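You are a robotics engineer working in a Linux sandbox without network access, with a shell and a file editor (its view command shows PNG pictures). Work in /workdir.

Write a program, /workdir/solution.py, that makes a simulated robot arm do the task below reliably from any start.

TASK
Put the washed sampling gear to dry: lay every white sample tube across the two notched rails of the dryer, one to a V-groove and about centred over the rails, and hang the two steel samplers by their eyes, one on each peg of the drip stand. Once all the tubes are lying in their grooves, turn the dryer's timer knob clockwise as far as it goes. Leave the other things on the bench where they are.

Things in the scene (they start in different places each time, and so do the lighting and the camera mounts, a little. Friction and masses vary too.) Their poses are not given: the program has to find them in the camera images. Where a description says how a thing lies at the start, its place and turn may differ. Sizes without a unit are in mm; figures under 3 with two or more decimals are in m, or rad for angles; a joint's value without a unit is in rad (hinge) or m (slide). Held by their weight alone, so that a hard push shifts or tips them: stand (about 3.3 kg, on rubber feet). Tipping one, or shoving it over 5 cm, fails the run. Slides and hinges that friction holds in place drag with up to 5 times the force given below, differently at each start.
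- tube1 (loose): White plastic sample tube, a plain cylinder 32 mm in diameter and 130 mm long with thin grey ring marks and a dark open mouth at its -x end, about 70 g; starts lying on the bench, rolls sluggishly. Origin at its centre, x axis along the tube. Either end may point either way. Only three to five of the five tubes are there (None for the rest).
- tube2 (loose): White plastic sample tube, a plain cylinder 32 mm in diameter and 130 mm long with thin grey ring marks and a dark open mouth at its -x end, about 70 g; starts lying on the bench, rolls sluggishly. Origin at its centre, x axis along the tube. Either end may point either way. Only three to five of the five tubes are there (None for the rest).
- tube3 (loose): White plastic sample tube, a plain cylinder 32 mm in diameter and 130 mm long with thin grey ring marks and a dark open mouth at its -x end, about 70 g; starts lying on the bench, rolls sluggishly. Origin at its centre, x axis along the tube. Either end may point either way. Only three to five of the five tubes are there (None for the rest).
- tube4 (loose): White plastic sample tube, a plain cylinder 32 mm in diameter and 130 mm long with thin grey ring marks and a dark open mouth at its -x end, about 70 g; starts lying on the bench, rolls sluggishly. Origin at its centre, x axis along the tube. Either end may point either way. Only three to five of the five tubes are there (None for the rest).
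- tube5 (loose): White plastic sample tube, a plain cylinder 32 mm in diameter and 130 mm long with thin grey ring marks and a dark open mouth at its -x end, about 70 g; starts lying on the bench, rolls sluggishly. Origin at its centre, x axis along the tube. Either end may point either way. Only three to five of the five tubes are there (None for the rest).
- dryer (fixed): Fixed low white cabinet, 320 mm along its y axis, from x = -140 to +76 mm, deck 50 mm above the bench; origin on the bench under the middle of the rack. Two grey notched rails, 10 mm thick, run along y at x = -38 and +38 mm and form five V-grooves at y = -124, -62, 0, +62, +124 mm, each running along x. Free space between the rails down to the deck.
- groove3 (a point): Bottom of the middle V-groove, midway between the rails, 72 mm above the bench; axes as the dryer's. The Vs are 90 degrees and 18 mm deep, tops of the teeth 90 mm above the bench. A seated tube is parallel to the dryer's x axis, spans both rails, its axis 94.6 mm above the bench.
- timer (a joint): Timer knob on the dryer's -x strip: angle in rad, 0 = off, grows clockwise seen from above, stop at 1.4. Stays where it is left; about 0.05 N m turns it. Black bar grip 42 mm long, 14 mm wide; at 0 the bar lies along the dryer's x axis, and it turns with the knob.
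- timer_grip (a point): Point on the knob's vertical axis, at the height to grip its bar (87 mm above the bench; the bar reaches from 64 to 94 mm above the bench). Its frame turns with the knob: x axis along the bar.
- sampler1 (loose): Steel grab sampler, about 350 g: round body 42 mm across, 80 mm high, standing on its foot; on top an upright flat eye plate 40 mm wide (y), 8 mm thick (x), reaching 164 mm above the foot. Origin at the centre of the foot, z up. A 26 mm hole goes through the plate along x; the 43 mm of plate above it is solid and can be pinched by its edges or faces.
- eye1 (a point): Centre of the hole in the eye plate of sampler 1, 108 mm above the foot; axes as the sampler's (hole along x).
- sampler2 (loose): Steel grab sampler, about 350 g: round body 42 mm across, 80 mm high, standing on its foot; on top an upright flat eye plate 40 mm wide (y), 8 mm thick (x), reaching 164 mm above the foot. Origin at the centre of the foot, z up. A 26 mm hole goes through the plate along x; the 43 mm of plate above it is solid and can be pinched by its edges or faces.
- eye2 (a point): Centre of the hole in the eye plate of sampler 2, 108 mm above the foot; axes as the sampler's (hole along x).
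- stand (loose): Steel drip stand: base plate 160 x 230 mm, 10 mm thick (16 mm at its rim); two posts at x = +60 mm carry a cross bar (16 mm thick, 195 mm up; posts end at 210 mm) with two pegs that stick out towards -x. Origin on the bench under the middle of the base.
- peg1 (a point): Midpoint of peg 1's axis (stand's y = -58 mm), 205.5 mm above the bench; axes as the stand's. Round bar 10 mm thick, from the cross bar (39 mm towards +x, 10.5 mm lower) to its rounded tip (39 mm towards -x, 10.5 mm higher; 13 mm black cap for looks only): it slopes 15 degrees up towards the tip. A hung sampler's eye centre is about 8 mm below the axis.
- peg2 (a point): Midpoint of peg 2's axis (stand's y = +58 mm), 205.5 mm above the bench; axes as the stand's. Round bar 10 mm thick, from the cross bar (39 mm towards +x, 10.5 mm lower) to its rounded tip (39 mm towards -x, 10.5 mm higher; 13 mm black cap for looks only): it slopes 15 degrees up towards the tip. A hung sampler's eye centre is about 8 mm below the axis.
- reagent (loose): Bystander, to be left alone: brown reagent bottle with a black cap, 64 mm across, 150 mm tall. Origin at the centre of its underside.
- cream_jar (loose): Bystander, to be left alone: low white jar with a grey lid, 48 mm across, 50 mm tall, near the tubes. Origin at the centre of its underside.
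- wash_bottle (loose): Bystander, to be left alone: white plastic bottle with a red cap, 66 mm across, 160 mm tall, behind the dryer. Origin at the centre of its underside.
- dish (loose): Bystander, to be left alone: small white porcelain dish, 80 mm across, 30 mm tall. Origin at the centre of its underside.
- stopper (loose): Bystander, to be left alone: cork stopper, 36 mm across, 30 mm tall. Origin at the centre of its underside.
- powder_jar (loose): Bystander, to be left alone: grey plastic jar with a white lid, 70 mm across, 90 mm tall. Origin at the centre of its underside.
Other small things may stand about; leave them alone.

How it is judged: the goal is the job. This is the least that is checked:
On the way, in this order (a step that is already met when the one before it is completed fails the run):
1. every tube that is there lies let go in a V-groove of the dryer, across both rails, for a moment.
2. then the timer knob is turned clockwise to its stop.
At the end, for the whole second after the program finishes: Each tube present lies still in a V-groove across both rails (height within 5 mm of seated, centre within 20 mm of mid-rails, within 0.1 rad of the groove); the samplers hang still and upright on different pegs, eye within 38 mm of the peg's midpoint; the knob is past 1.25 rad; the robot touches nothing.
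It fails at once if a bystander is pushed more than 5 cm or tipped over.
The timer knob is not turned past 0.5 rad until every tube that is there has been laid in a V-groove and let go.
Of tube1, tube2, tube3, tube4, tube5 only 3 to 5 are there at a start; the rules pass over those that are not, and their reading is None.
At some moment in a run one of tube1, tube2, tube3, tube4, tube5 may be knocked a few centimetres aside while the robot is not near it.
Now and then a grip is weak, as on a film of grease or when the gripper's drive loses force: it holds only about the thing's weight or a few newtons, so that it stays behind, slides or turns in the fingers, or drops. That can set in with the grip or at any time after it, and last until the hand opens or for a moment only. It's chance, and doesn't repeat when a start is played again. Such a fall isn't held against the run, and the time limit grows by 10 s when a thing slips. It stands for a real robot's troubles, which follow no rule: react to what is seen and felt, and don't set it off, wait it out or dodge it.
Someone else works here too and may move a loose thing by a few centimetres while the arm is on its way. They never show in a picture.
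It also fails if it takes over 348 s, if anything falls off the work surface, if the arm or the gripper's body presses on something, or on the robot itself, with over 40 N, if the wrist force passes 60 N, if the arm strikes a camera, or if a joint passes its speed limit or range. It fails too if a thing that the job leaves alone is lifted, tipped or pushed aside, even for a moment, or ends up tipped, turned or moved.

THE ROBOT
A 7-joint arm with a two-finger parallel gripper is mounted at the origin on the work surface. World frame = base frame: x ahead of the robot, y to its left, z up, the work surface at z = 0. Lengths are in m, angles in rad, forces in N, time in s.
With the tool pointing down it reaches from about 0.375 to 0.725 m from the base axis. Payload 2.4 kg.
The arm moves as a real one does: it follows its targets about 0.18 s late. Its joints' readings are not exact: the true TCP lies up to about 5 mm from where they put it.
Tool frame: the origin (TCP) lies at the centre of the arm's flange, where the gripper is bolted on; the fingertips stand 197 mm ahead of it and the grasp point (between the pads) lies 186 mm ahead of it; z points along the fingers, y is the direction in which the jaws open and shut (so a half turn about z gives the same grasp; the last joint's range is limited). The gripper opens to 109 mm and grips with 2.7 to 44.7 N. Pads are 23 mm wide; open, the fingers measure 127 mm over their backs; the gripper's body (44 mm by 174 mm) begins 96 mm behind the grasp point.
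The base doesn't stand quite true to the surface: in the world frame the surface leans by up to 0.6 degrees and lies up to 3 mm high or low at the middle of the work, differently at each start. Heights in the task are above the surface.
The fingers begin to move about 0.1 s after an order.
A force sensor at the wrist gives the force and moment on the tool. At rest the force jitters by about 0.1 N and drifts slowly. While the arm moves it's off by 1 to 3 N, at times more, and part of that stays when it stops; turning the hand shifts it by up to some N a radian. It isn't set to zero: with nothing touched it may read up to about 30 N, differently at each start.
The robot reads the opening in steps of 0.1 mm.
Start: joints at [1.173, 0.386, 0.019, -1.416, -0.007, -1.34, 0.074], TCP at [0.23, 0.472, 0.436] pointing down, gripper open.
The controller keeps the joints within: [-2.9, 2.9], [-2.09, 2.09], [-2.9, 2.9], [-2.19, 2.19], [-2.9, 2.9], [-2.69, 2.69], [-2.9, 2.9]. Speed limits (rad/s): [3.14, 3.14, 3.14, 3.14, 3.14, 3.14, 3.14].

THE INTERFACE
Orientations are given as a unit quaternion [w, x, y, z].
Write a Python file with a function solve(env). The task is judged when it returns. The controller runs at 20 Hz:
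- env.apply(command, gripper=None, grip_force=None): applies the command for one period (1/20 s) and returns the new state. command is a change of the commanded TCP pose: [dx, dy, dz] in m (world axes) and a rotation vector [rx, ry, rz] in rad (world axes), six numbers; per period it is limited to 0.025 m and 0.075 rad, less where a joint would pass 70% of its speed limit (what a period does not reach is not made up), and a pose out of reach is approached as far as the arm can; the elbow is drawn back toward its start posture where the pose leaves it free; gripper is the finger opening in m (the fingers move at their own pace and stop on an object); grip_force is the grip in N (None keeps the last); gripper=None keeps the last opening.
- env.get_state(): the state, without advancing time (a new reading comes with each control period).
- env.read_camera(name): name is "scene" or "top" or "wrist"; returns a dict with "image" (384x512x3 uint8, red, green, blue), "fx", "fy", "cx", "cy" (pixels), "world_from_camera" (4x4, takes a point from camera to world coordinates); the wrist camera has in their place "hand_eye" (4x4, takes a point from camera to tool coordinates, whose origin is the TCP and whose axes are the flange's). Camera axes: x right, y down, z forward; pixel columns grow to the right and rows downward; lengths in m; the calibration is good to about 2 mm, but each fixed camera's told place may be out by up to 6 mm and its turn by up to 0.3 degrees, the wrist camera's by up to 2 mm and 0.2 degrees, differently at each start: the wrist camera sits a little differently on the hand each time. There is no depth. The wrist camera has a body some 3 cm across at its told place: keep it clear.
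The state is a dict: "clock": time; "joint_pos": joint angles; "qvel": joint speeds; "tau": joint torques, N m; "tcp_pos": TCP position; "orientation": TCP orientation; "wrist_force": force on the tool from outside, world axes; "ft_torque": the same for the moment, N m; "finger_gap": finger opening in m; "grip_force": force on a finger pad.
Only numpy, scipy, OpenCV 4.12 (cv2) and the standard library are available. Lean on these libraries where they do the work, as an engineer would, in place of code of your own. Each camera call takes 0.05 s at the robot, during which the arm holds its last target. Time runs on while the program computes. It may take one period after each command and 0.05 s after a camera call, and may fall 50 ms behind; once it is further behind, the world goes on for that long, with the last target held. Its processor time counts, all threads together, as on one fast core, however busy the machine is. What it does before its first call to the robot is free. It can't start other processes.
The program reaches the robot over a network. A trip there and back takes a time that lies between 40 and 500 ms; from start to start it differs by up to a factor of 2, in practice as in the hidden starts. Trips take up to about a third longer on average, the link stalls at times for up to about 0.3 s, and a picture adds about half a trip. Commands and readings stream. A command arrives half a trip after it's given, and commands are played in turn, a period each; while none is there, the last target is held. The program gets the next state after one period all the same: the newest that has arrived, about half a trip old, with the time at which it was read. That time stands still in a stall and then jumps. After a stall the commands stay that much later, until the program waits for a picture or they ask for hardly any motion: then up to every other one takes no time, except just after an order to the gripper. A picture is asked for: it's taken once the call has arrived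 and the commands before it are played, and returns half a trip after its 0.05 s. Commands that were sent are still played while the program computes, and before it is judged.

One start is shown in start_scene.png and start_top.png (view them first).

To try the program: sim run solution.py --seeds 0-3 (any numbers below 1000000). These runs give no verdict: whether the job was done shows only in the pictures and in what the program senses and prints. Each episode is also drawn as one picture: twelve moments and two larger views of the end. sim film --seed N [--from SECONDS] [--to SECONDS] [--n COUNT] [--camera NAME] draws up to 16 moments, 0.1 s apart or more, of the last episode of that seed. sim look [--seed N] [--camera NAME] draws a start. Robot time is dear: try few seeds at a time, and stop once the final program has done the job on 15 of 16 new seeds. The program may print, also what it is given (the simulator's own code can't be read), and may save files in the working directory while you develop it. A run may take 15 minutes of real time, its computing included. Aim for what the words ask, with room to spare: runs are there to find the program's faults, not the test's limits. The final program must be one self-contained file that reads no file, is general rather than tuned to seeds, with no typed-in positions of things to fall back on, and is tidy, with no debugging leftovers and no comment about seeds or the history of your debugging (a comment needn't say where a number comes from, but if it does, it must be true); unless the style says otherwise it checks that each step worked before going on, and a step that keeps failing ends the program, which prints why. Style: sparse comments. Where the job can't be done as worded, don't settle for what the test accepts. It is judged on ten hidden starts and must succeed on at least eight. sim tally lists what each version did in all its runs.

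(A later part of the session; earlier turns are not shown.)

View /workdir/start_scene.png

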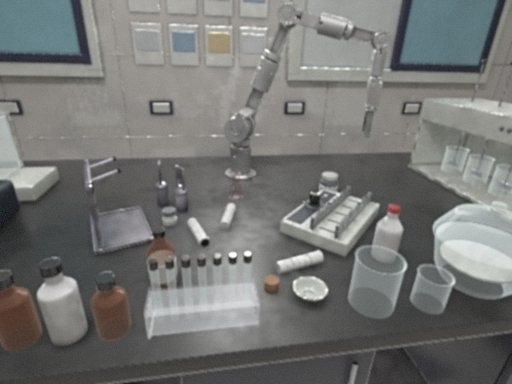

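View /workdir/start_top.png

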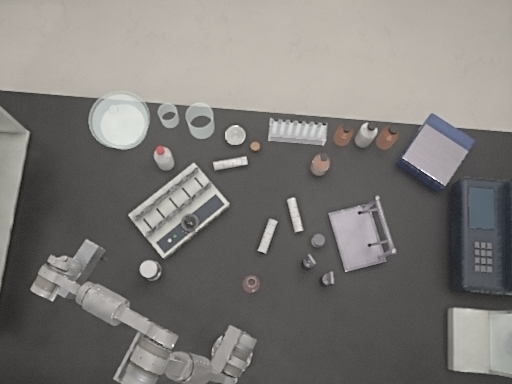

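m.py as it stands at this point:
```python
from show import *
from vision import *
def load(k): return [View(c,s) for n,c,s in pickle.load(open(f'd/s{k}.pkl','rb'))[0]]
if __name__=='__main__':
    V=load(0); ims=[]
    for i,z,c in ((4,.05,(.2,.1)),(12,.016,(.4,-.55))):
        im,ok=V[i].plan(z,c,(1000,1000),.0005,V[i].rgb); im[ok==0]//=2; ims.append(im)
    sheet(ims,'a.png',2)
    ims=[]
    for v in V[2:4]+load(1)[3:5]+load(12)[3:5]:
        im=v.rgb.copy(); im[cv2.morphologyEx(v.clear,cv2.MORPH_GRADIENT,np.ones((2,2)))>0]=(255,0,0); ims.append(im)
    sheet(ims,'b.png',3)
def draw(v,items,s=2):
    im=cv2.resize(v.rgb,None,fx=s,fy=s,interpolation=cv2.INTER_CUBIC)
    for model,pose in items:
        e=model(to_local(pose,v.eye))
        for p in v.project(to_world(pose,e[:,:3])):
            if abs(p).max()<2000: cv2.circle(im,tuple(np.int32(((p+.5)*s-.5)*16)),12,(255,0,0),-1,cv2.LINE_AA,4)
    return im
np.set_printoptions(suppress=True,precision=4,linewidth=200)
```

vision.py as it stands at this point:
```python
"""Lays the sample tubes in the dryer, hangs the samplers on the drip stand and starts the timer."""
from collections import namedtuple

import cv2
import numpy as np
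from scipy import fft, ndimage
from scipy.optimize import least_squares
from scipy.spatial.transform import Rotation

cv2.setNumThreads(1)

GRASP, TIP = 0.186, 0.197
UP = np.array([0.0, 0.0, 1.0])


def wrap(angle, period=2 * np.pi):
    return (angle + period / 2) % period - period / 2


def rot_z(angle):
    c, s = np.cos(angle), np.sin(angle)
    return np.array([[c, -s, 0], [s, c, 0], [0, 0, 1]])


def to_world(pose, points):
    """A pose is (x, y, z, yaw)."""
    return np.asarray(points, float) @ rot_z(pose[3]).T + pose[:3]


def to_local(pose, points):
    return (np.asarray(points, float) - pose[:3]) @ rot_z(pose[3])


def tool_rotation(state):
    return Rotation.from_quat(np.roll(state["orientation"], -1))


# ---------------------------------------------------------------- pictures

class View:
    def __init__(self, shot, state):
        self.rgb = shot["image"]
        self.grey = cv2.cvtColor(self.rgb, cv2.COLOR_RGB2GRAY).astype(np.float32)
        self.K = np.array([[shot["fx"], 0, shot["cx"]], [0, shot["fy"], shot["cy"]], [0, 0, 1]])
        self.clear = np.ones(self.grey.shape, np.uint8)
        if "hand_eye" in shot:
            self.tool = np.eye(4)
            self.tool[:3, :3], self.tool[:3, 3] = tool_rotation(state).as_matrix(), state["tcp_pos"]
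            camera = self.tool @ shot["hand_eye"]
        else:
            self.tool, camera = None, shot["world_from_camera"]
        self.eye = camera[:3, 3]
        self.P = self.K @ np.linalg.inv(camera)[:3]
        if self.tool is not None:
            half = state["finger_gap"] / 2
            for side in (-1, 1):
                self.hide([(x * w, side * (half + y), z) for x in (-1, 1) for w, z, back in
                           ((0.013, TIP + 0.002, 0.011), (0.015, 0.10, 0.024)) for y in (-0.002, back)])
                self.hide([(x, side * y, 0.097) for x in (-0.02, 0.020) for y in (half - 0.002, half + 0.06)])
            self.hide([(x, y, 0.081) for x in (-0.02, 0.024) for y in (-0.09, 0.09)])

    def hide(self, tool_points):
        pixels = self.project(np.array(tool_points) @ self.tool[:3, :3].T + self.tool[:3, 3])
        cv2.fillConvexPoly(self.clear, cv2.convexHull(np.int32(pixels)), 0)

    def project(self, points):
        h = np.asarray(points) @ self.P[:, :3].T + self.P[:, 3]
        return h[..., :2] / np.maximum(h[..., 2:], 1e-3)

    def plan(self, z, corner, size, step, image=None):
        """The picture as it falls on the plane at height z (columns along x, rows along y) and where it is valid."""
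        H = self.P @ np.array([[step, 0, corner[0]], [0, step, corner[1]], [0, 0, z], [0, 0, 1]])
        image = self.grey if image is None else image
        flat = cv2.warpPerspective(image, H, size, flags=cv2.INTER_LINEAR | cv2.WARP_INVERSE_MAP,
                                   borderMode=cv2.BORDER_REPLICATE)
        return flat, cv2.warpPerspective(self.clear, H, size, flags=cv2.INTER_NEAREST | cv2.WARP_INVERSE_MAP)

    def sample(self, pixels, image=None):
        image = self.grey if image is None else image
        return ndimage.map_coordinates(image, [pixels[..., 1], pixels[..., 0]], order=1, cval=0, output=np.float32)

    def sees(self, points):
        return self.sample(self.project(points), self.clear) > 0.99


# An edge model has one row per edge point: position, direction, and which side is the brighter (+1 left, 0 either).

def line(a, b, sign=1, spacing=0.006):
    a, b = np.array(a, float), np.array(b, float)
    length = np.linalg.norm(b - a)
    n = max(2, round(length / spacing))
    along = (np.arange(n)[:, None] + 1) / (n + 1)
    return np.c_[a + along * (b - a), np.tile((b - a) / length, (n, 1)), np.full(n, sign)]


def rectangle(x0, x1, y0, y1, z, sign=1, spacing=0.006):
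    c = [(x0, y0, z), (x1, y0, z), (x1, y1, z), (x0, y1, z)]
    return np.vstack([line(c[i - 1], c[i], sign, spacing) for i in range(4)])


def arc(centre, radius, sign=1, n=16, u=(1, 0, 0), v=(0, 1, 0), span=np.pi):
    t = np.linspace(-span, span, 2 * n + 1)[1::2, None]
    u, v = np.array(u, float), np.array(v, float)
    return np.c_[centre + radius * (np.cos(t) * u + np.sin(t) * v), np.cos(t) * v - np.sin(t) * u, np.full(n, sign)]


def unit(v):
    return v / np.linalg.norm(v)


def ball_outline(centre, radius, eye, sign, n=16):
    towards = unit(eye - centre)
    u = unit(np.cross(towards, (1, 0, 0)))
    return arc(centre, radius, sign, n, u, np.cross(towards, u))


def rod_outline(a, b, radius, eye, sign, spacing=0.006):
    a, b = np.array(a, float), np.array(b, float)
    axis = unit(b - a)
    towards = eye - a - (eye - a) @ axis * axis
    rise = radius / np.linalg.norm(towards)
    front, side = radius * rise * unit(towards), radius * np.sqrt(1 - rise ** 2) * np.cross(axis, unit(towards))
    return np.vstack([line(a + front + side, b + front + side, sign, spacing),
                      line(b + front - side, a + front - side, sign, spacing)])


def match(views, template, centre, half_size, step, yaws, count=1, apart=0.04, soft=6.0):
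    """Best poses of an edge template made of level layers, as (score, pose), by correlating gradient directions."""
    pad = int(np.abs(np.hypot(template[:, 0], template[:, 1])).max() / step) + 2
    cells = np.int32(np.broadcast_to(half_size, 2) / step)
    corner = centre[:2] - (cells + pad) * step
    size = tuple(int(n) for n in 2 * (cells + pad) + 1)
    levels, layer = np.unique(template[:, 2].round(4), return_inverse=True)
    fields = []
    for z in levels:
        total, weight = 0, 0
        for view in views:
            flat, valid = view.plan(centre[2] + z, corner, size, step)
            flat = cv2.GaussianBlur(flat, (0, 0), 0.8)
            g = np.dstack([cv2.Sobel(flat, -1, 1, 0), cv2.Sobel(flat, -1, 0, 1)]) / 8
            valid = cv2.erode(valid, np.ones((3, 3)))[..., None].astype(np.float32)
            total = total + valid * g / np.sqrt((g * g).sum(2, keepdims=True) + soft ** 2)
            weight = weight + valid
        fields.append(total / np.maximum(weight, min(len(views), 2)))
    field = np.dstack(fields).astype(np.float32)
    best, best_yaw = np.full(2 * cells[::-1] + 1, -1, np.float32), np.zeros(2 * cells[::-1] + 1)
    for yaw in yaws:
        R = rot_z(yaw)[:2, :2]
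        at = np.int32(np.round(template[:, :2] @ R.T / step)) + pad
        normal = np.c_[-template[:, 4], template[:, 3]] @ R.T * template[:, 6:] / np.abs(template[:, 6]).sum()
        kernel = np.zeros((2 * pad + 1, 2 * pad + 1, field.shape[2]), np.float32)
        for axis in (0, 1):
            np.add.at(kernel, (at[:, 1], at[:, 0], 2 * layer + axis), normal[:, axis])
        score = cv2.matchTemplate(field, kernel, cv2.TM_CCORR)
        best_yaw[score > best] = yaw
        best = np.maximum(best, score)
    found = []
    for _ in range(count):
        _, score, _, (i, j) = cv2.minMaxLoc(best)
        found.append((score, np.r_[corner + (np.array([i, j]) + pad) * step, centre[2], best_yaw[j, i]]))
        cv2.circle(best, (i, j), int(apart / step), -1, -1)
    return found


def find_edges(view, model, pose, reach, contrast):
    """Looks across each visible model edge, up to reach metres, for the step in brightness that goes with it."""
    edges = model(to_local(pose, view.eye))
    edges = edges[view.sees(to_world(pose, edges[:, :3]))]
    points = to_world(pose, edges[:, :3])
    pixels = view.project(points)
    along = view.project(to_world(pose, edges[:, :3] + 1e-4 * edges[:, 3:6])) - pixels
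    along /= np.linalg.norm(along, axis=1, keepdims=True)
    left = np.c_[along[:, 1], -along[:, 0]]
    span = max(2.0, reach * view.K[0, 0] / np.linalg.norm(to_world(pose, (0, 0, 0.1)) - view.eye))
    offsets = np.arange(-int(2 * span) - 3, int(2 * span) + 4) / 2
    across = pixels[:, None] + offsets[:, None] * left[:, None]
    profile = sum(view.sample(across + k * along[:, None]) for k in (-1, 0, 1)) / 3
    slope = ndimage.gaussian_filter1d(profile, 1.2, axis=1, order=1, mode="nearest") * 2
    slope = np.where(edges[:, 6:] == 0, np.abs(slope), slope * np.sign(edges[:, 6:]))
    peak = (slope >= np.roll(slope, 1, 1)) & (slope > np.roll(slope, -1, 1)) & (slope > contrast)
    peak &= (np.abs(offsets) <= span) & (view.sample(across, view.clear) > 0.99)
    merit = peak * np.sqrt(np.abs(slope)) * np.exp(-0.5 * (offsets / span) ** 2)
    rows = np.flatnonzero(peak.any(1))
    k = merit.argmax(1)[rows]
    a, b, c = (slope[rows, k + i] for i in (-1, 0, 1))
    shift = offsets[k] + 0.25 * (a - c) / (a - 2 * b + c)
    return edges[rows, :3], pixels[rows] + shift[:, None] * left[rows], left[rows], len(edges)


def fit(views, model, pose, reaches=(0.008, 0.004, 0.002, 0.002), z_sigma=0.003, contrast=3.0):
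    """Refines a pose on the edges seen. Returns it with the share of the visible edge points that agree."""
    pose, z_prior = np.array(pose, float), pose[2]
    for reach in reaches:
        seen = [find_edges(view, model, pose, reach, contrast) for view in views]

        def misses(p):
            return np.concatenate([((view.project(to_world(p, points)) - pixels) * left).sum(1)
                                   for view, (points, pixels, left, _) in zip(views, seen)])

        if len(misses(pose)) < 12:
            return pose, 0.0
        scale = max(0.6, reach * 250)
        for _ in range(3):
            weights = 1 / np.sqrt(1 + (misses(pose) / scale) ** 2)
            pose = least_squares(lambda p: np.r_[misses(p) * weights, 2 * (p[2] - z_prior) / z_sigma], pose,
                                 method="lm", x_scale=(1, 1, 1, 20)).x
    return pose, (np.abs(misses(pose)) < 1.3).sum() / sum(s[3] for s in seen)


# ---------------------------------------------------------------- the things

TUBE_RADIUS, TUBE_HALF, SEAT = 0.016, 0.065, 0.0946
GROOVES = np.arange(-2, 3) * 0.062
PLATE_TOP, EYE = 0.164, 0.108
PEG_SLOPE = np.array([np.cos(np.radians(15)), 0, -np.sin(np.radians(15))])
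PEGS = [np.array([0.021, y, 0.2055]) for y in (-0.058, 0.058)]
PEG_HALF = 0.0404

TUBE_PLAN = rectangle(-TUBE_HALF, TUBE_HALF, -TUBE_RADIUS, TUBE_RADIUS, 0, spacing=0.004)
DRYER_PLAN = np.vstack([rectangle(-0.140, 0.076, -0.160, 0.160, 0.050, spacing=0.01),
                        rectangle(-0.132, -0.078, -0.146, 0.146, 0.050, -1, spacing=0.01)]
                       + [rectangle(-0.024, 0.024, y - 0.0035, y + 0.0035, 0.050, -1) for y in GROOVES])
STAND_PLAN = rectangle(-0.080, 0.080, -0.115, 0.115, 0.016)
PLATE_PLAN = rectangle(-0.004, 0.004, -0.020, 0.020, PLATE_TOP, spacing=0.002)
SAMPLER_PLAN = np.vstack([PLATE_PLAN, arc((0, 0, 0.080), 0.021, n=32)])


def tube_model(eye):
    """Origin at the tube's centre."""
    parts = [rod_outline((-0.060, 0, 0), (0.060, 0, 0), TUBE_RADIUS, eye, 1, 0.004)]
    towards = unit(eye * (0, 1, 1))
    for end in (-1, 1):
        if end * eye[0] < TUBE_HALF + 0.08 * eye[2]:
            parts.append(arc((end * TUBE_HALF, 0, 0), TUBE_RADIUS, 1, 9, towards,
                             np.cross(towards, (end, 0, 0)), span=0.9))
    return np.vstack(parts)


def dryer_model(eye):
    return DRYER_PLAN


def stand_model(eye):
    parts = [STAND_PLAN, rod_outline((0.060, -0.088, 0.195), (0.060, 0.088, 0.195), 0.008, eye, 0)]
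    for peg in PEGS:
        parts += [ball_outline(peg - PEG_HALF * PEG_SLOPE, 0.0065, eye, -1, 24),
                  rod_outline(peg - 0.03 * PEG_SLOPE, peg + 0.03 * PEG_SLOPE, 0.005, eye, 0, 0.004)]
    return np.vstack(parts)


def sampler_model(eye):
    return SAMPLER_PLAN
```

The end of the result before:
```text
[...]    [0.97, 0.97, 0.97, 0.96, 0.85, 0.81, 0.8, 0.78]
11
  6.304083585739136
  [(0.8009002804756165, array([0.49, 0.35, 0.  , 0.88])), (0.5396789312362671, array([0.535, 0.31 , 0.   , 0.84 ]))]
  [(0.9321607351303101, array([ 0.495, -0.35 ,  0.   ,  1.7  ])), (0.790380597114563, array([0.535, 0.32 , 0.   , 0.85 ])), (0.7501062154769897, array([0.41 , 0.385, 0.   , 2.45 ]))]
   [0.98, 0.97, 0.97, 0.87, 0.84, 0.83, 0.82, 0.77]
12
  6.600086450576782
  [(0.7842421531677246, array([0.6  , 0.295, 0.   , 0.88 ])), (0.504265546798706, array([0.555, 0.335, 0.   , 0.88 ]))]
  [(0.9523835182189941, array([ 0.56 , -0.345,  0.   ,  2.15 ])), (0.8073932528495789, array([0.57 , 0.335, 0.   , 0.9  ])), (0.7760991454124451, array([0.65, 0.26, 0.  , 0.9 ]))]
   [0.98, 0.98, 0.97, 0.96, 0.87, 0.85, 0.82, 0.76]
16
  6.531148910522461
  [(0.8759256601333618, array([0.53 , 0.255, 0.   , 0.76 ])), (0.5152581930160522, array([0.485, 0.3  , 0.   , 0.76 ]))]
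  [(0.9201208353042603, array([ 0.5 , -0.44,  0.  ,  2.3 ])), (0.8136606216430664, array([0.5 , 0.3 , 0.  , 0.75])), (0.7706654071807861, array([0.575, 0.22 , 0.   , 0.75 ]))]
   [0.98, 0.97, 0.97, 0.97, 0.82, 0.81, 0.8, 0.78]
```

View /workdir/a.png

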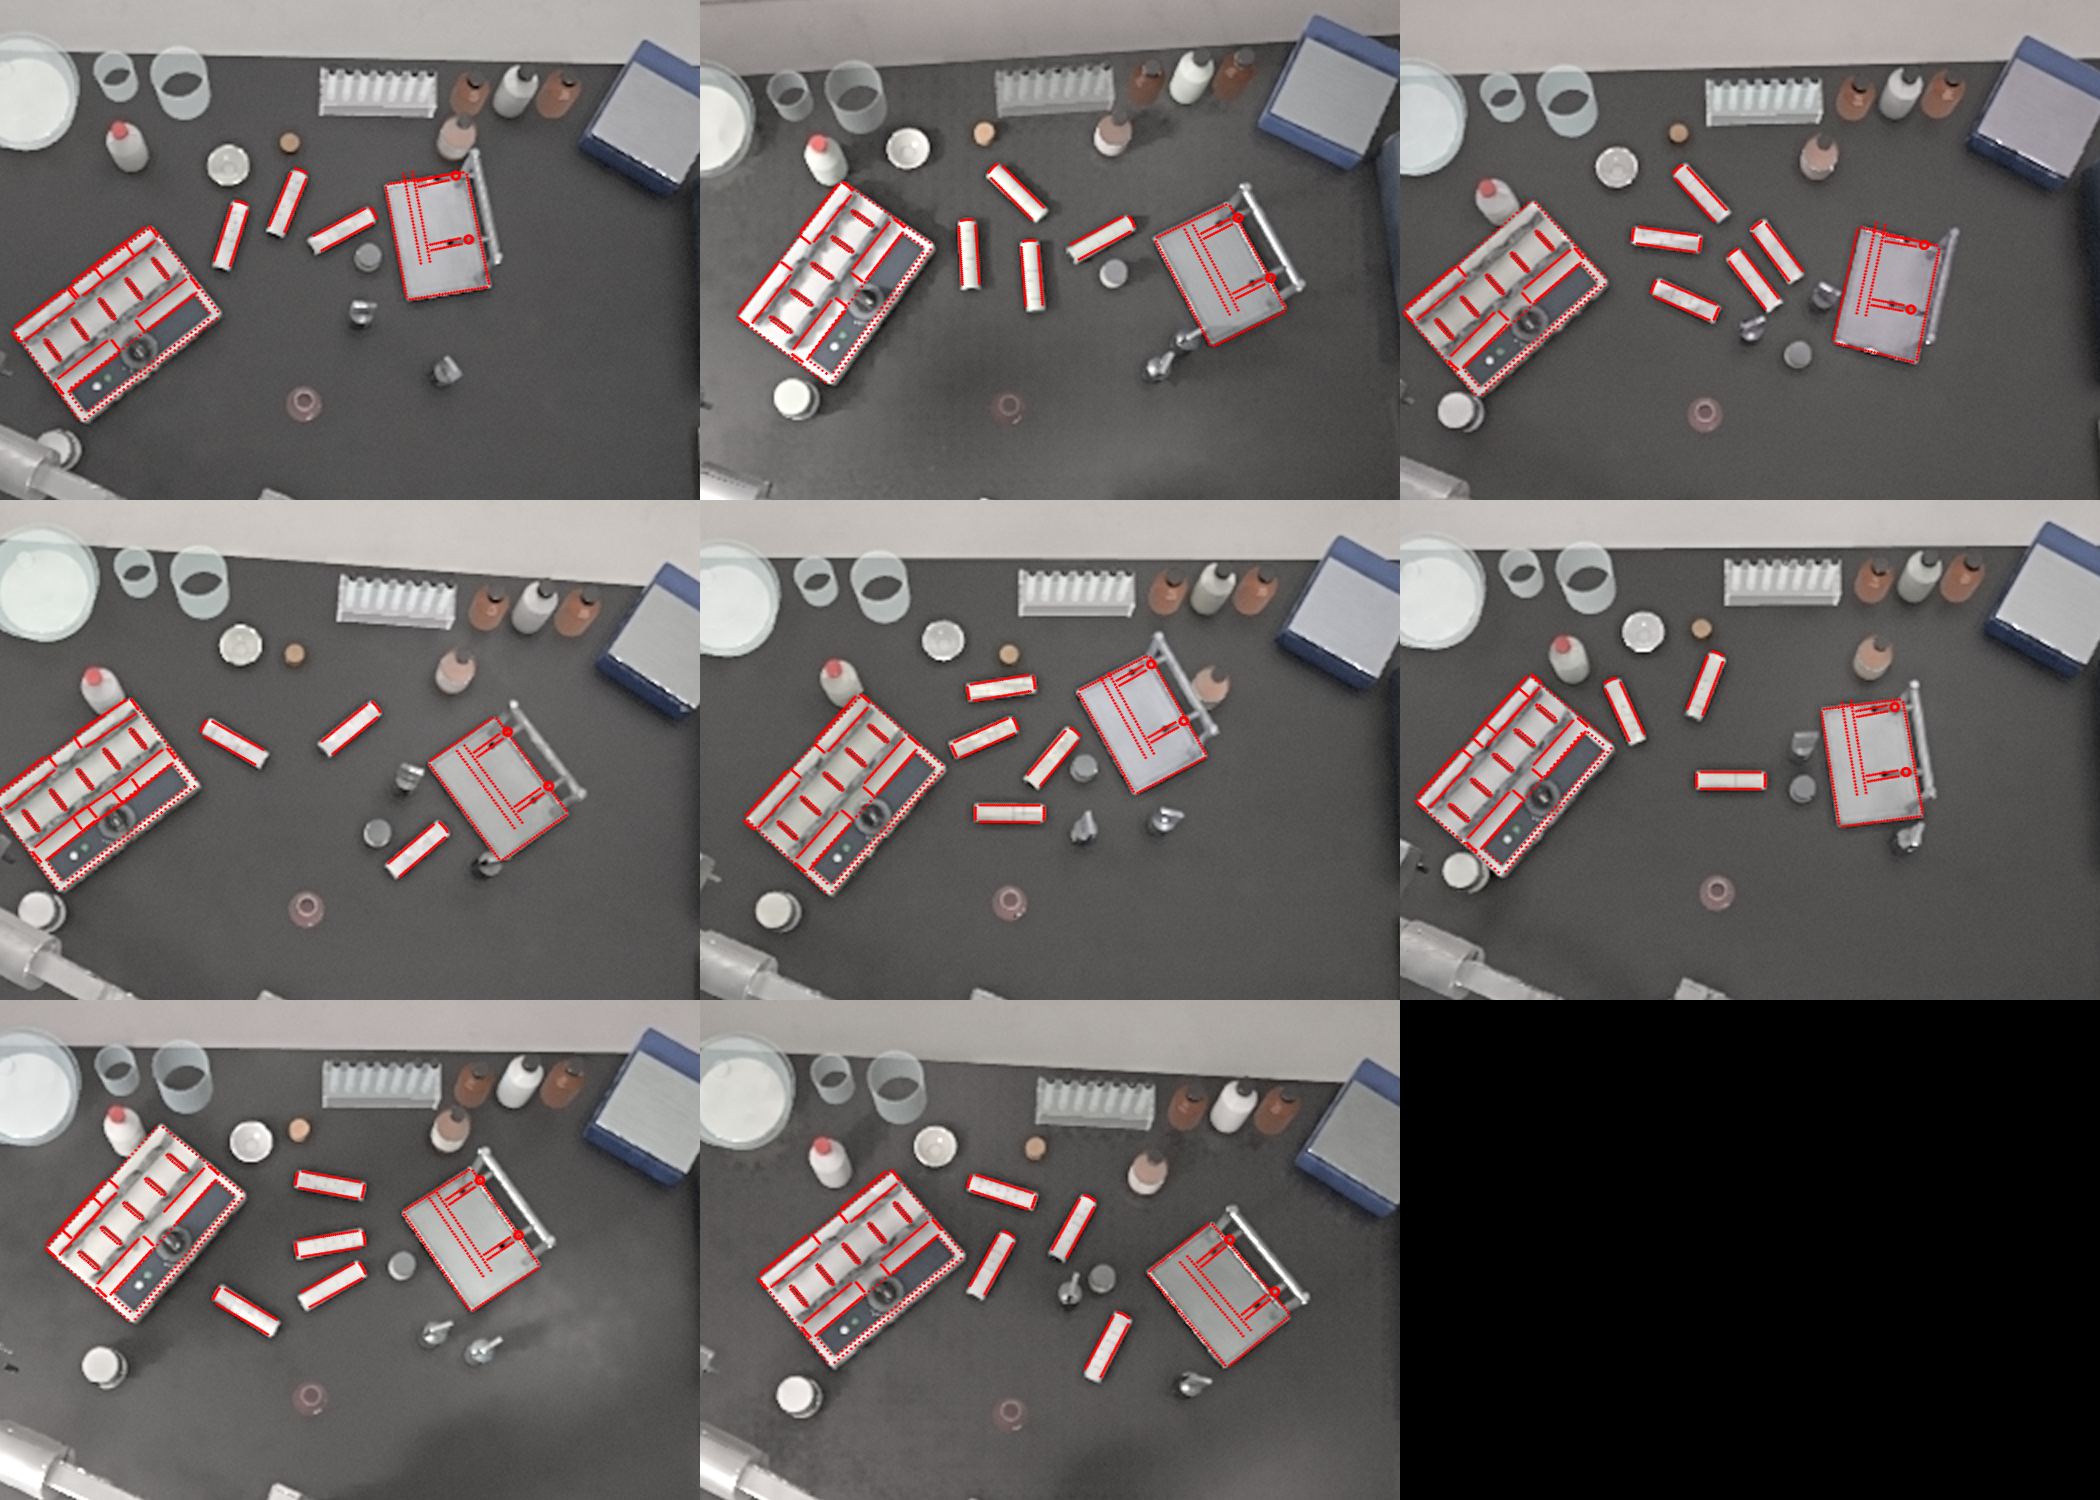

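```bash
cd /workdir; python3 - <<'E'
s=open('vision.py').read()
s=s.replace("    field = np.dstack(fields).astype(np.float32)\n","    shape = [fft.next_fast_len(n, real=True) for n in size[::-1]]\n    spectrum = fft.rfft2(np.dstack(fields).transpose(2, 0, 1).astype(np.float32), shape)\n")
s=s.replace("np.zeros((2 * pad + 1, 2 * pad + 1, field.shape[2]), np.float32)","np.zeros((len(spectrum), 2 * pad + 1, 2 * pad + 1), np.float32)")
s=s.replace("(at[:, 1], at[:, 0], 2 * layer + axis)","(2 * layer + axis, at[:, 1], at[:, 0])")
s=s.replace("score = cv2.matchTemplate(field, kernel, cv2.TM_CCORR)","score = fft.irfft2((spectrum * fft.rfft2(kernel, shape).conj()).sum(0), shape)[:len(best), :best.shape[1]]")
s=s.replace("STAND_PLAN = rectangle(-0.080, 0.080, -0.115, 0.115, 0.016)","STAND_BASE = rectangle(-0.080, 0.080, -0.115, 0.115, 0.016)\nSTAND_PLAN = np.vstack([STAND_BASE, rectangle(0.052, 0.068, -0.1, 0.1, 0.195)])")
s=s.replace("parts = [STAND_PLAN,","parts = [STAND_BASE,")
open('vision.py','w').write(s)
E
cat > t2.py <<'E'
from m import *
import time
ims=[]
for k in (0,1,4,7,8,11,12,16):
    V=load(k); t=time.time(); C=np.array([.48,0,0])
    d=match(V[:1],DRYER_PLAN,C,(.3,.6),.005,np.arange(0,6.28,.04))[0][1]
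    s=match(V[:1],STAND_PLAN,C,(.3,.6),.005,np.arange(0,6.28,.05),3,.1)
    tb=match(V[:1],TUBE_PLAN,C+(0,0,.016),(.35,.5),.004,np.arange(0,3.14,.087),8,.035)
    print(k,time.time()-t,[round(x[0],2) for x in s]); s=s[0][1]
    W=[v for v in V if v.tool is not None]
    for name,model,p0 in [('dryer',dryer_model,d),('stand',stand_model,s)]+[('tube',tube_model,x[1]) for x in tb if x[0]>.93][:2]:
        print(' ',name,p0)
        for i,v in enumerate(W):
            if v.sees(to_world(p0,model(to_local(p0,v.eye))[:,:3])).mean()>.7:
                t=time.time();p,q=fit([v],model,p0,(.015,.008,.004,.002,.002),z_sigma=.02); print('     ',i,p,round(q,2),round(time.time()-t,2))
                if name!='tube' and (k,i) in ((0,2),(0,10),(1,5),(12,5),(12,1),(11,5)): ims.append(draw(v,[(model,p)]))
sheet(ims,'a.png',2)
E
python3 t2.py
```

View /workdir/a.png

```text
0 1.573951005935669 [0.93, 0.67, 0.63]
  dryer [0.42 0.32 0.   0.68]
      1 [ 0.4157  0.3198 -0.001   0.6979] 0.96 0.04
      2 [ 0.4167  0.3202 -0.0002  0.6974] 0.96 0.04
      3 [0.4172 0.3202 0.0031 0.7016] 0.75 0.04
  stand [ 0.58 -0.3   0.    4.9 ]
      9 [ 0.5805 -0.2988  0.0037  4.9005] 0.78 0.04
      10 [ 0.5818 -0.2983  0.0002  4.9009] 0.85 0.05
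      11 [ 0.5811 -0.2983  0.0015  4.9011] 0.86 0.04
      12 [ 0.5794 -0.298   0.0042  4.8982] 0.58 0.05
      13 [ 0.5784 -0.2989  0.0008  4.9004] 0.75 0.05
      19 [ 0.5781 -0.2943 -0.0001  4.9014] 0.89 0.04
  tube [0.572 0.096 0.016 2.871]
      1 [0.5599 0.1022 0.0251 2.8857] 1.0 0.03
      2 [0.5637 0.0994 0.0203 2.8846] 1.0 0.03
      3 [0.5656 0.0979 0.02   2.8814] 1.0 0.03
      4 [0.5672 0.0977 0.0221 2.8769] 1.0 0.03
      5 [0.5686 0.0972 0.023  2.8761] 1.0 0.03
      16 [0.5693 0.099  0.0228 2.8796] 1.0 0.03
      17 [0.5715 0.099  0.0254 2.8789] 1.0 0.02
      18 [0.5719 0.0992 0.0244 2.8806] 1.0 0.03
      19 [0.568  0.0994 0.0261 2.8795] 1.0 0.03
  tube [ 0.588 -0.12   0.016  2.088]
      3 [ 0.5777 -0.106   0.0268  2.0967] 1.0 0.03
      4 [ 0.5806 -0.1103  0.024   2.0954] 1.0 0.03
      5 [ 0.5828 -0.113   0.0219  2.0936] 1.0 0.03
      6 [ 0.5829 -0.1158  0.0242  2.0899] 1.0 0.03
      7 [ 0.5829 -0.1133  0.0222  2.0925] 1.0 0.03
      8 [ 0.5834 -0.1159  0.0228  2.0862] 0.99 0.03
      10 [ 0.5862 -0.1161  0.0234  2.0938] 1.0 0.03
      11 [ 0.5847 -0.1176  0.0268  2.0947] 1.0 0.03
      14 [ 0.5835 -0.1123  0.0202  2.0977] 1.0 0.03
      15 [ 0.5834 -0.113   0.0205  2.0936] 1.0 0.03
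      16 [ 0.5836 -0.1106  0.0179  2.1002] 1.0 0.03
      17 [ 0.5852 -0.1099  0.0205  2.1012] 1.0 0.03
      19 [ 0.5829 -0.1096  0.0219  2.099 ] 1.0 0.03
1 0.6955041885375977 [0.94, 0.67, 0.6]
  dryer [0.525 0.29  0.    0.88 ]
      1 [ 0.5256  0.279  -0.0057  0.886 ] 0.9 0.04
      2 [ 0.5275  0.2829 -0.0021  0.8775] 0.8 0.04
  stand [ 0.48  -0.455  0.     5.1  ]
  tube [ 0.496 -0.1    0.016  0.   ]
      2 [ 0.4956 -0.1066  0.0178  0.0201] 1.0 0.03
      3 [ 0.4967 -0.1078  0.0179  0.0153] 1.0 0.03
      4 [ 0.4968 -0.1112  0.0238  0.0117] 1.0 0.03
      5 [ 0.5012 -0.1116  0.0185  0.0075] 1.0 0.03
  tube [0.544 0.016 0.016 0.   ]
      1 [-3.9629  0.0146  0.016   0.    ] 1.0 0.03
      2 [ 0.545   0.0106  0.0193 -0.0083] 1.0 0.03
      3 [ 0.546   0.0091  0.0177 -0.0129] 1.0 0.03
      4 [ 0.5431  0.0016  0.0289 -0.0152] 1.0 0.03
4 0.6012773513793945 [0.78, 0.63, 0.6]
  dryer [0.5  0.34 0.   0.72]
      1 [ 0.5039  0.3416 -0.0041  0.712 ] 0.93 0.04
  stand [ 0.465 -0.405  0.     4.45 ]
      5 [ 0.4655 -0.4022  0.0023  4.4166] 0.56 0.04
  tube [ 0.5   -0.148  0.016  0.609]
      2 [ 0.5058 -0.1437  0.0228  0.6359] 1.0 0.03
      3 [ 0.5057 -0.1467  0.0193  0.6339] 1.0 0.03
      4 [ 0.5039 -0.1508  0.0273  0.6342] 1.0 0.03
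      5 [ 0.506  -0.1526  0.0246  0.6334] 1.0 0.03
  tube [0.584 0.016 0.016 1.392]
      2 [0.5889 0.0177 0.0191 1.4125] 1.0 0.03
      3 [0.5878 0.0129 0.0246 1.413 ] 1.0 0.03
      4 [-0.2393 -4.5462  0.0151  1.3937] 0.0 0.01
7 0.7671880722045898 [0.92, 0.67, 0.63]
  dryer [0.465 0.38  0.    0.76 ]
      1 [ 0.4582  0.3802 -0.0009  0.7402] 0.95 0.04
  stand [ 0.515 -0.395  0.     5.4  ]
      5 [ 0.5076 -0.3939 -0.0024  5.3845] 0.78 0.04
  tube [ 0.384 -0.248  0.016  2.349]
      3 [ 0.3797 -0.2429  0.0213  2.3323] 1.0 0.03
      4 [ 0.3802 -0.2455  0.0209  2.3299] 1.0 0.04
      5 [ 1.9212 -1.8076  0.0183  2.3455] 0.0 0.03
  tube [0.564 0.112 0.016 1.131]
      1 [0.5534 0.1083 0.0167 1.0823] 1.0 0.06
      2 [0.5559 0.1092 0.0218 1.0834] 1.0 0.06
      3 [0.5552 0.1046 0.0265 1.0831] 1.0 0.06
8 0.6923623085021973 [0.94, 0.66, 0.57]
  dryer [0.48 0.28 0.   0.84]
      1 [ 0.4754  0.2829 -0.0056  0.8505] 0.97 0.04
      2 [ 0.4773  0.2856 -0.0032  0.8549] 0.86 0.04
  stand [ 0.6  -0.31  0.    5.2 ]
      5 [ 0.6011 -0.3042  0.0003  5.1938] 0.81 0.05
  tube [ 0.424 -0.052  0.016  1.566]
      3 [ 0.4249 -0.0476  0.0228  1.5517] 1.0 0.03
      4 [ 0.4257 -0.053   0.0263  1.5517] 1.0 0.03
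  tube [ 0.532 -0.136  0.016  2.436]
      2 [ 0.5291 -0.1255  0.0195  2.4568] 1.0 0.03
      3 [ 0.5299 -0.1278  0.0187  2.4542] 1.0 0.03
      4 [ 0.5315 -0.1305  0.0185  2.4483] 1.0 0.03
      5 [ 0.5333 -0.1332  0.023   2.4515] 1.0 0.03
11 0.6746840476989746 [0.94, 0.65, 0.65]
  dryer [0.49 0.35 0.   0.88]
      1 [ 0.4948  0.3529 -0.0096  0.8541] 0.92 0.04
      2 [ 0.4963  0.3565 -0.0092  0.8527] 0.78 0.03
  stand [ 0.5  -0.35  0.    4.8 ]
      5 [ 0.5023 -0.3438 -0.0045  4.8187] 0.75 0.05
  tube [ 0.46  -0.08   0.016  1.566]
      1 [0.4719 2.2261 0.016  1.5639] 0.0 0.01
      2 [ 0.4678 -0.0726  0.0205  1.55  ] 1.0 0.03
      3 [ 0.4662 -0.0765  0.0165  1.5528] 1.0 0.03
      4 [ 0.4664 -0.0814  0.0212  1.5529] 1.0 0.03
      5 [ 0.464  -0.6305  0.0157  1.5543] 0.0 0.01
  tube [0.596 0.124 0.016 0.435]
      1 [0.597  0.1259 0.0136 0.3939] 1.0 0.03
      2 [0.6002 0.1259 0.0156 0.3901] 1.0 0.03
      3 [0.5989 0.1233 0.0161 0.3895] 1.0 0.03
12 0.5582699775695801 [0.96, 0.63, 0.6]
  dryer [0.6   0.295 0.    0.88 ]
      2 [ 0.6013  0.2902 -0.0026  0.8775] 0.78 0.04
  stand [ 0.56  -0.345  0.     5.3  ]
      5 [ 0.5613 -0.3515  0.002   5.3044] 0.91 0.04
  tube [ 0.664 -0.076  0.016  1.392]
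      2 [ 0.6587 -0.078   0.027   1.3845] 1.0 0.03
      4 [ 0.6612 -0.0862  0.0236  1.3842] 1.0 0.03
  tube [ 0.548 -0.076  0.016  1.74 ]
      2 [ 0.5454 -0.077   0.0223  1.7917] 1.0 0.03
      3 [ 0.546  -0.0806  0.0227  1.7918] 1.0 0.03
      4 [ 0.5479 -0.083   0.0225  1.7906] 1.0 0.03
      5 [ 0.8204 -1.6739  0.0185  1.7543] 0.0 0.02
16 0.6409347057342529 [0.93, 0.66, 0.55]
  dryer [0.53  0.255 0.    0.76 ]
      1 [ 0.5284  0.2625 -0.0022  0.7633] 0.85 0.04
      2 [ 0.5289  0.2665 -0.0037  0.7613] 0.94 0.04
  stand [ 0.5  -0.44  0.    5.4 ]
  tube [ 0.676 -0.02   0.016  1.305]
      2 [ 0.6728 -0.0098  0.0215  1.3226] 1.0 0.03
  tube [ 0.612 -0.16   0.016  2.697]
      2 [ 0.6072 -0.1457  0.0199  2.6734] 1.0 0.03
      4 [ 1.47   -0.5615  0.0161  2.6801] 0.0 0.01
```

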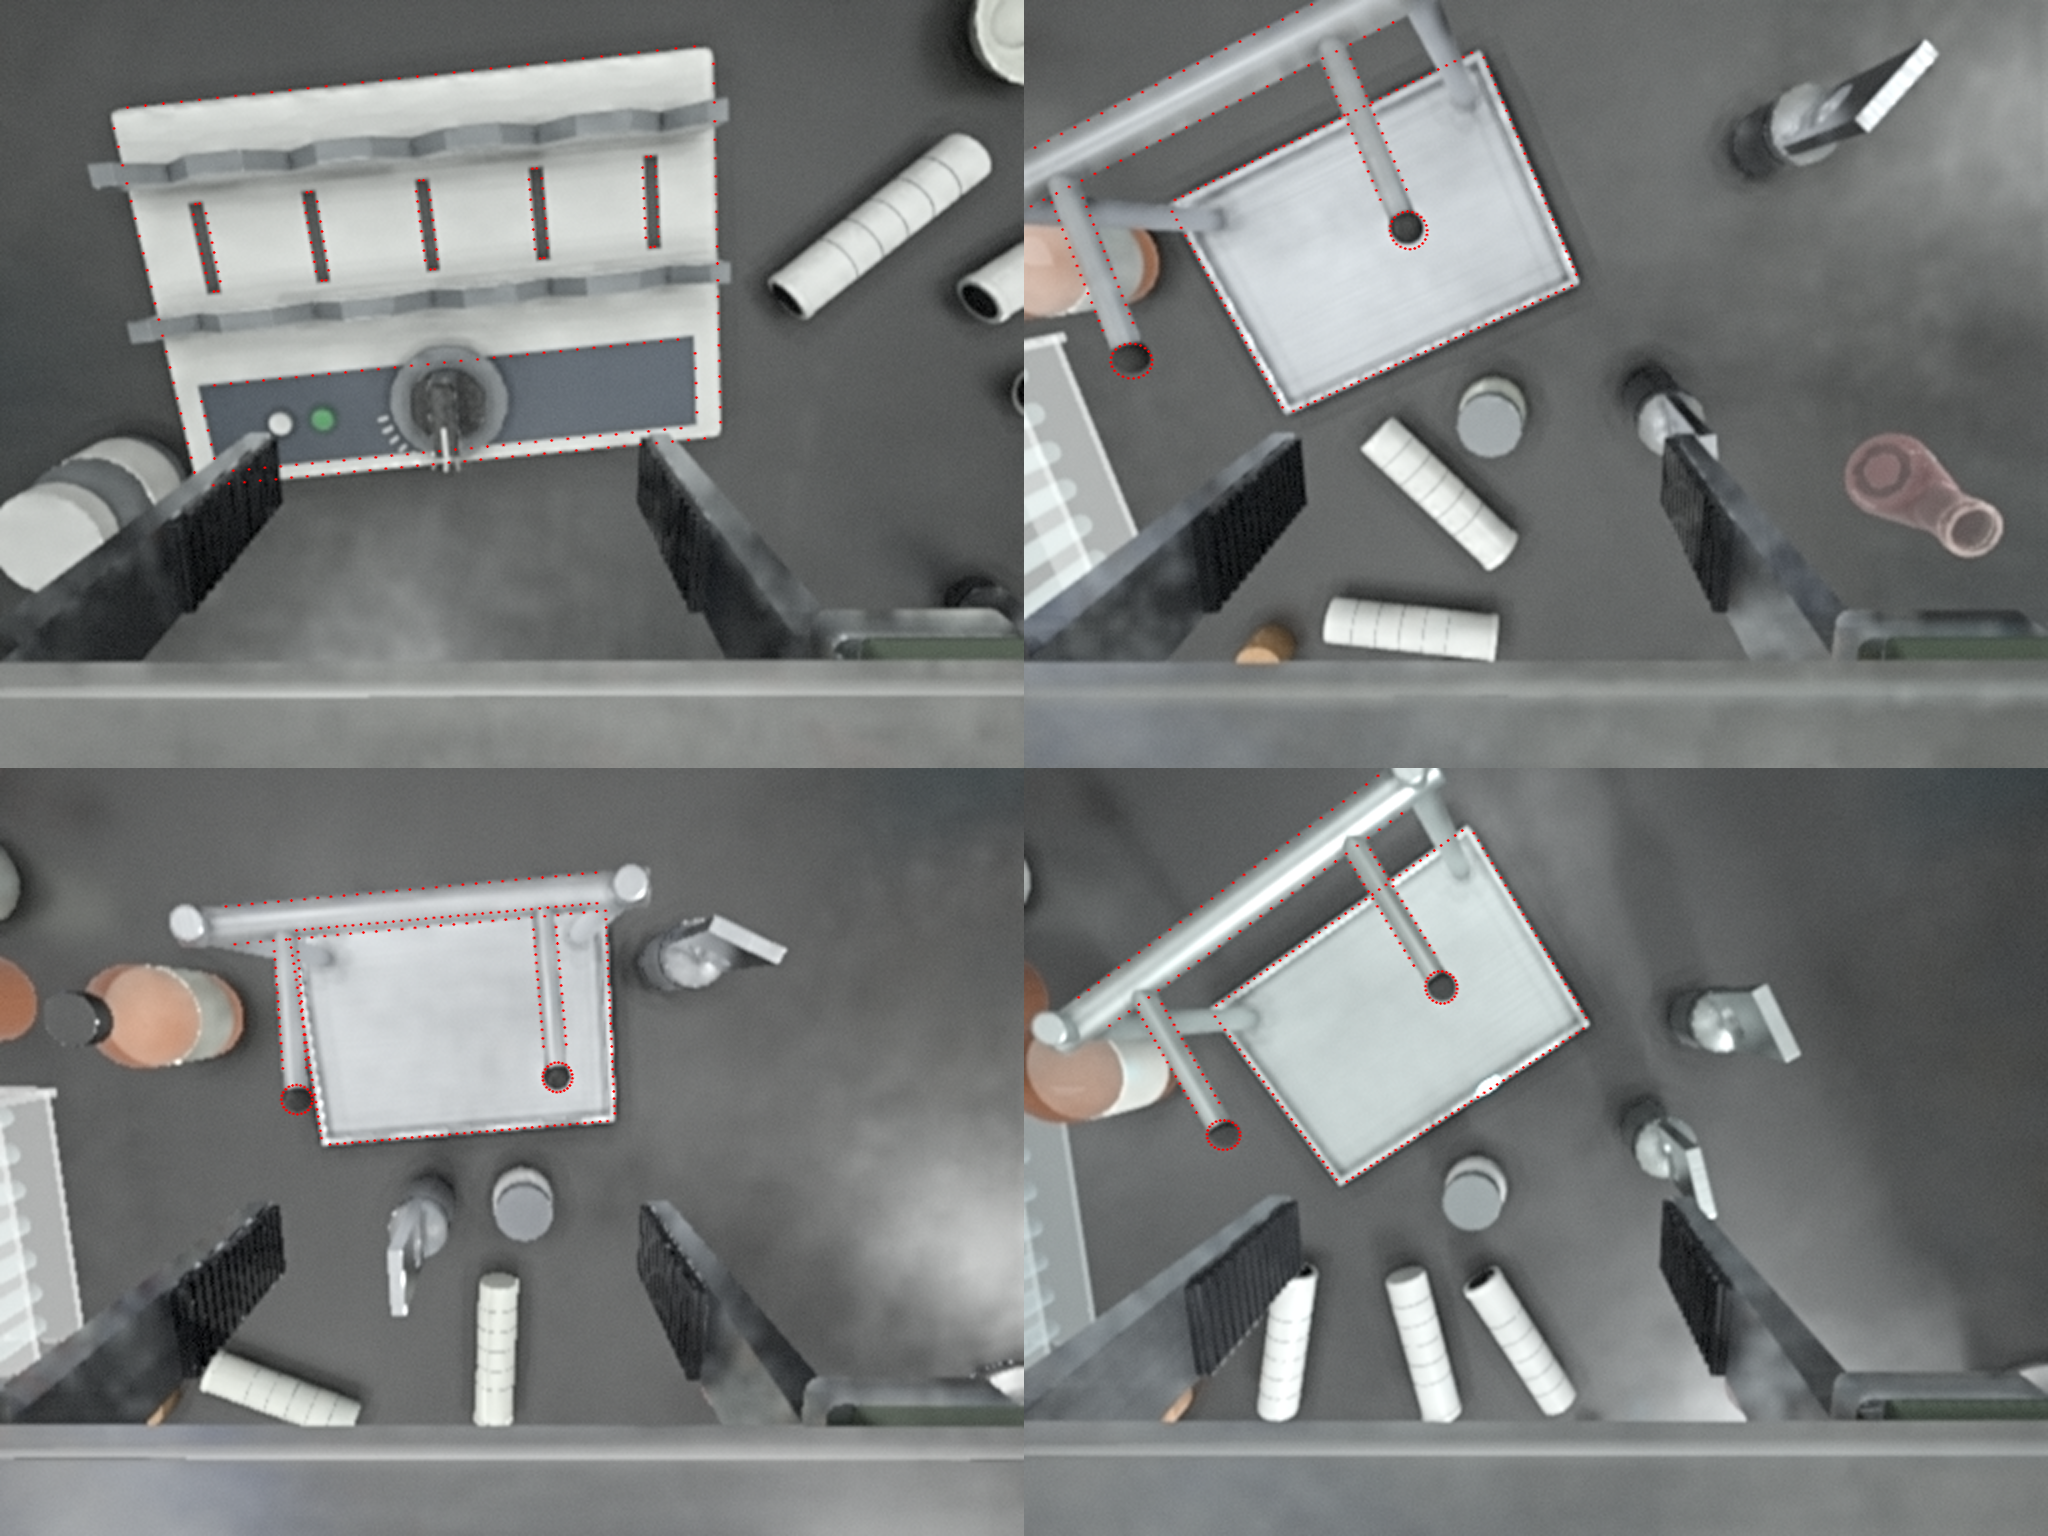

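```bash
cd /workdir; cat > t3.py <<'E'
from m import *
V=load(0); W=[v for v in V if v.tool is not None]
raw=pickle.load(open('d/s0.pkl','rb'))[0]; HE=raw[2][1]['hand_eye']
P0={'d':np.array([.4162,.32,0,.698]),'s':np.array([.58,-.2985,.001,4.9])}
obs=[]
for n,model in (('d',dryer_model),('s',stand_model)):
    for i,v in enumerate(W):
        if v.sees(to_world(P0[n],model(to_local(P0[n],v.eye))[:,:3])).mean()>.45:
            p,q=fit([v],model,P0[n])
            if q<.5: continue
            pts,pix,left,_=find_edges(v,model,p,.002,4)
            obs.append((n,v,pts,pix,left))
print(len(obs))
def groups(n,p):
    if n=='d': return np.where((abs(p[:,0])<.03)&(abs(p[:,1])<.14),0,np.where((p[:,0]>-.135)&(p[:,0]<0)&(abs(p[:,1])<.15),1,2))
    return np.where(p[:,2]<.02,3,np.where(p[:,0]>.051,4,np.where(p[:,0]<-.009,5,6)))
def res(x,full):
    out=[]
    H=HE.copy(); H[:3,3]+=x[8:11]; H[:3,:3]=H[:3,:3]@Rotation.from_rotvec(x[11:14]).as_matrix()
    for k,(n,v,pts,pix,left) in enumerate(obs):
        g=groups(n,pts)
        pts=pts+(g==5)[:,None]*np.array([x[25],0,x[26]])
        w=to_world(P0[n]+(x[:4] if n=='d' else x[4:8]),pts)
        T=np.linalg.inv(v.tool@H); c=w@T[:3,:3].T+T[:3,3]; u=c[:,:2]/c[:,2:]
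        u=u*(1+full*x[14]*(u*u).sum(1,keepdims=True))
        u=u*v.K[0,0]*(1+full*x[15])+v.K[:2,2]+full*x[16:18]+x[27+2*k:29+2*k]
        out.append(((u-pix)*left).sum(1)+x[18+g])
    return np.r_[np.concatenate(out),x[8:11]/.002,x[11:14]/.003,x[14:18]*.01,x[27:]*3]
for full in (0,1):
    r=least_squares(res,np.zeros(27+2*len(obs)),args=(full,),loss='soft_l1',f_scale=.5,x_scale='jac')
    x=r.x; print(np.median(abs(r.fun)),x[:8],'he',x[8:14],'k,f,c',x[14:18],'bias',x[18:25],'cap',x[25:27],'\n',x[27:].round(1))
# dryer in own frame
p=P0['d']; ims=[]
for v,z in ((W[2],.05),(W[2],.094),(W[1],.094),(W[3],.094)):
    p,_=fit([v],dryer_model,P0['d'])
    gx,gy=np.meshgrid(np.arange(-.16,-.06,.0002),np.arange(-.05,.05,.0002)); 
    px=v.project(to_world(p,np.dstack([gx,gy,gx*0+z]))).astype(np.float32)
    ims.append(cv2.remap(v.rgb,px[...,0],px[...,1],cv2.INTER_CUBIC))
sheet(ims,'a.png',4)
E
python3 t3.py
```

View /workdir/a.png

```text
14
0.2514226742736888 [ 0.0034 -0.0001  0.0002  0.005   0.0023 -0.0023 -0.0024  0.0062] he [ 0.0008  0.     -0.      0.0059  0.0055 -0.0041] k,f,c [-0. -0. -0.  0.] bias [-0.0303  0.2055  0.1726 -0.3581 -0.1972  0.9516 -0.1131] cap [0.0003 0.0002] 
 [-0.  -0.  -0.5 -0.6 -0.  -0.5  0.4  0.  -0.3 -0.6 -0.5  0.  -0.3  0.9  1.2  0.4  2.3  0.   3.5 -1.6  0.1  0.9 -2.4 -2.1 -2.1 -1.7 -1.4 -0.8]
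0.255744674724949 [ 0.0028 -0.001   0.0006  0.0049  0.0023 -0.0024 -0.0023  0.0061] he [ 0.0008 -0.      0.      0.0089  0.0048 -0.004 ] k,f,c [ 0.0001 -0.     -0.6471 -1.8636] bias [-0.0356  0.2149  0.1352 -0.3906 -0.2088  0.9594 -0.118 ] cap [0.0002 0.0001] 
 [ 0.3 -0.1 -0.3 -0.5 -0.  -0.6  0.3  0.3 -0.5 -0.2 -0.6  0.5  0.1  1.8  1.5  1.4  2.7  0.9  4.1 -0.7  0.3  1.8 -2.1 -1.4 -1.9 -1.  -1.   0. ]
```

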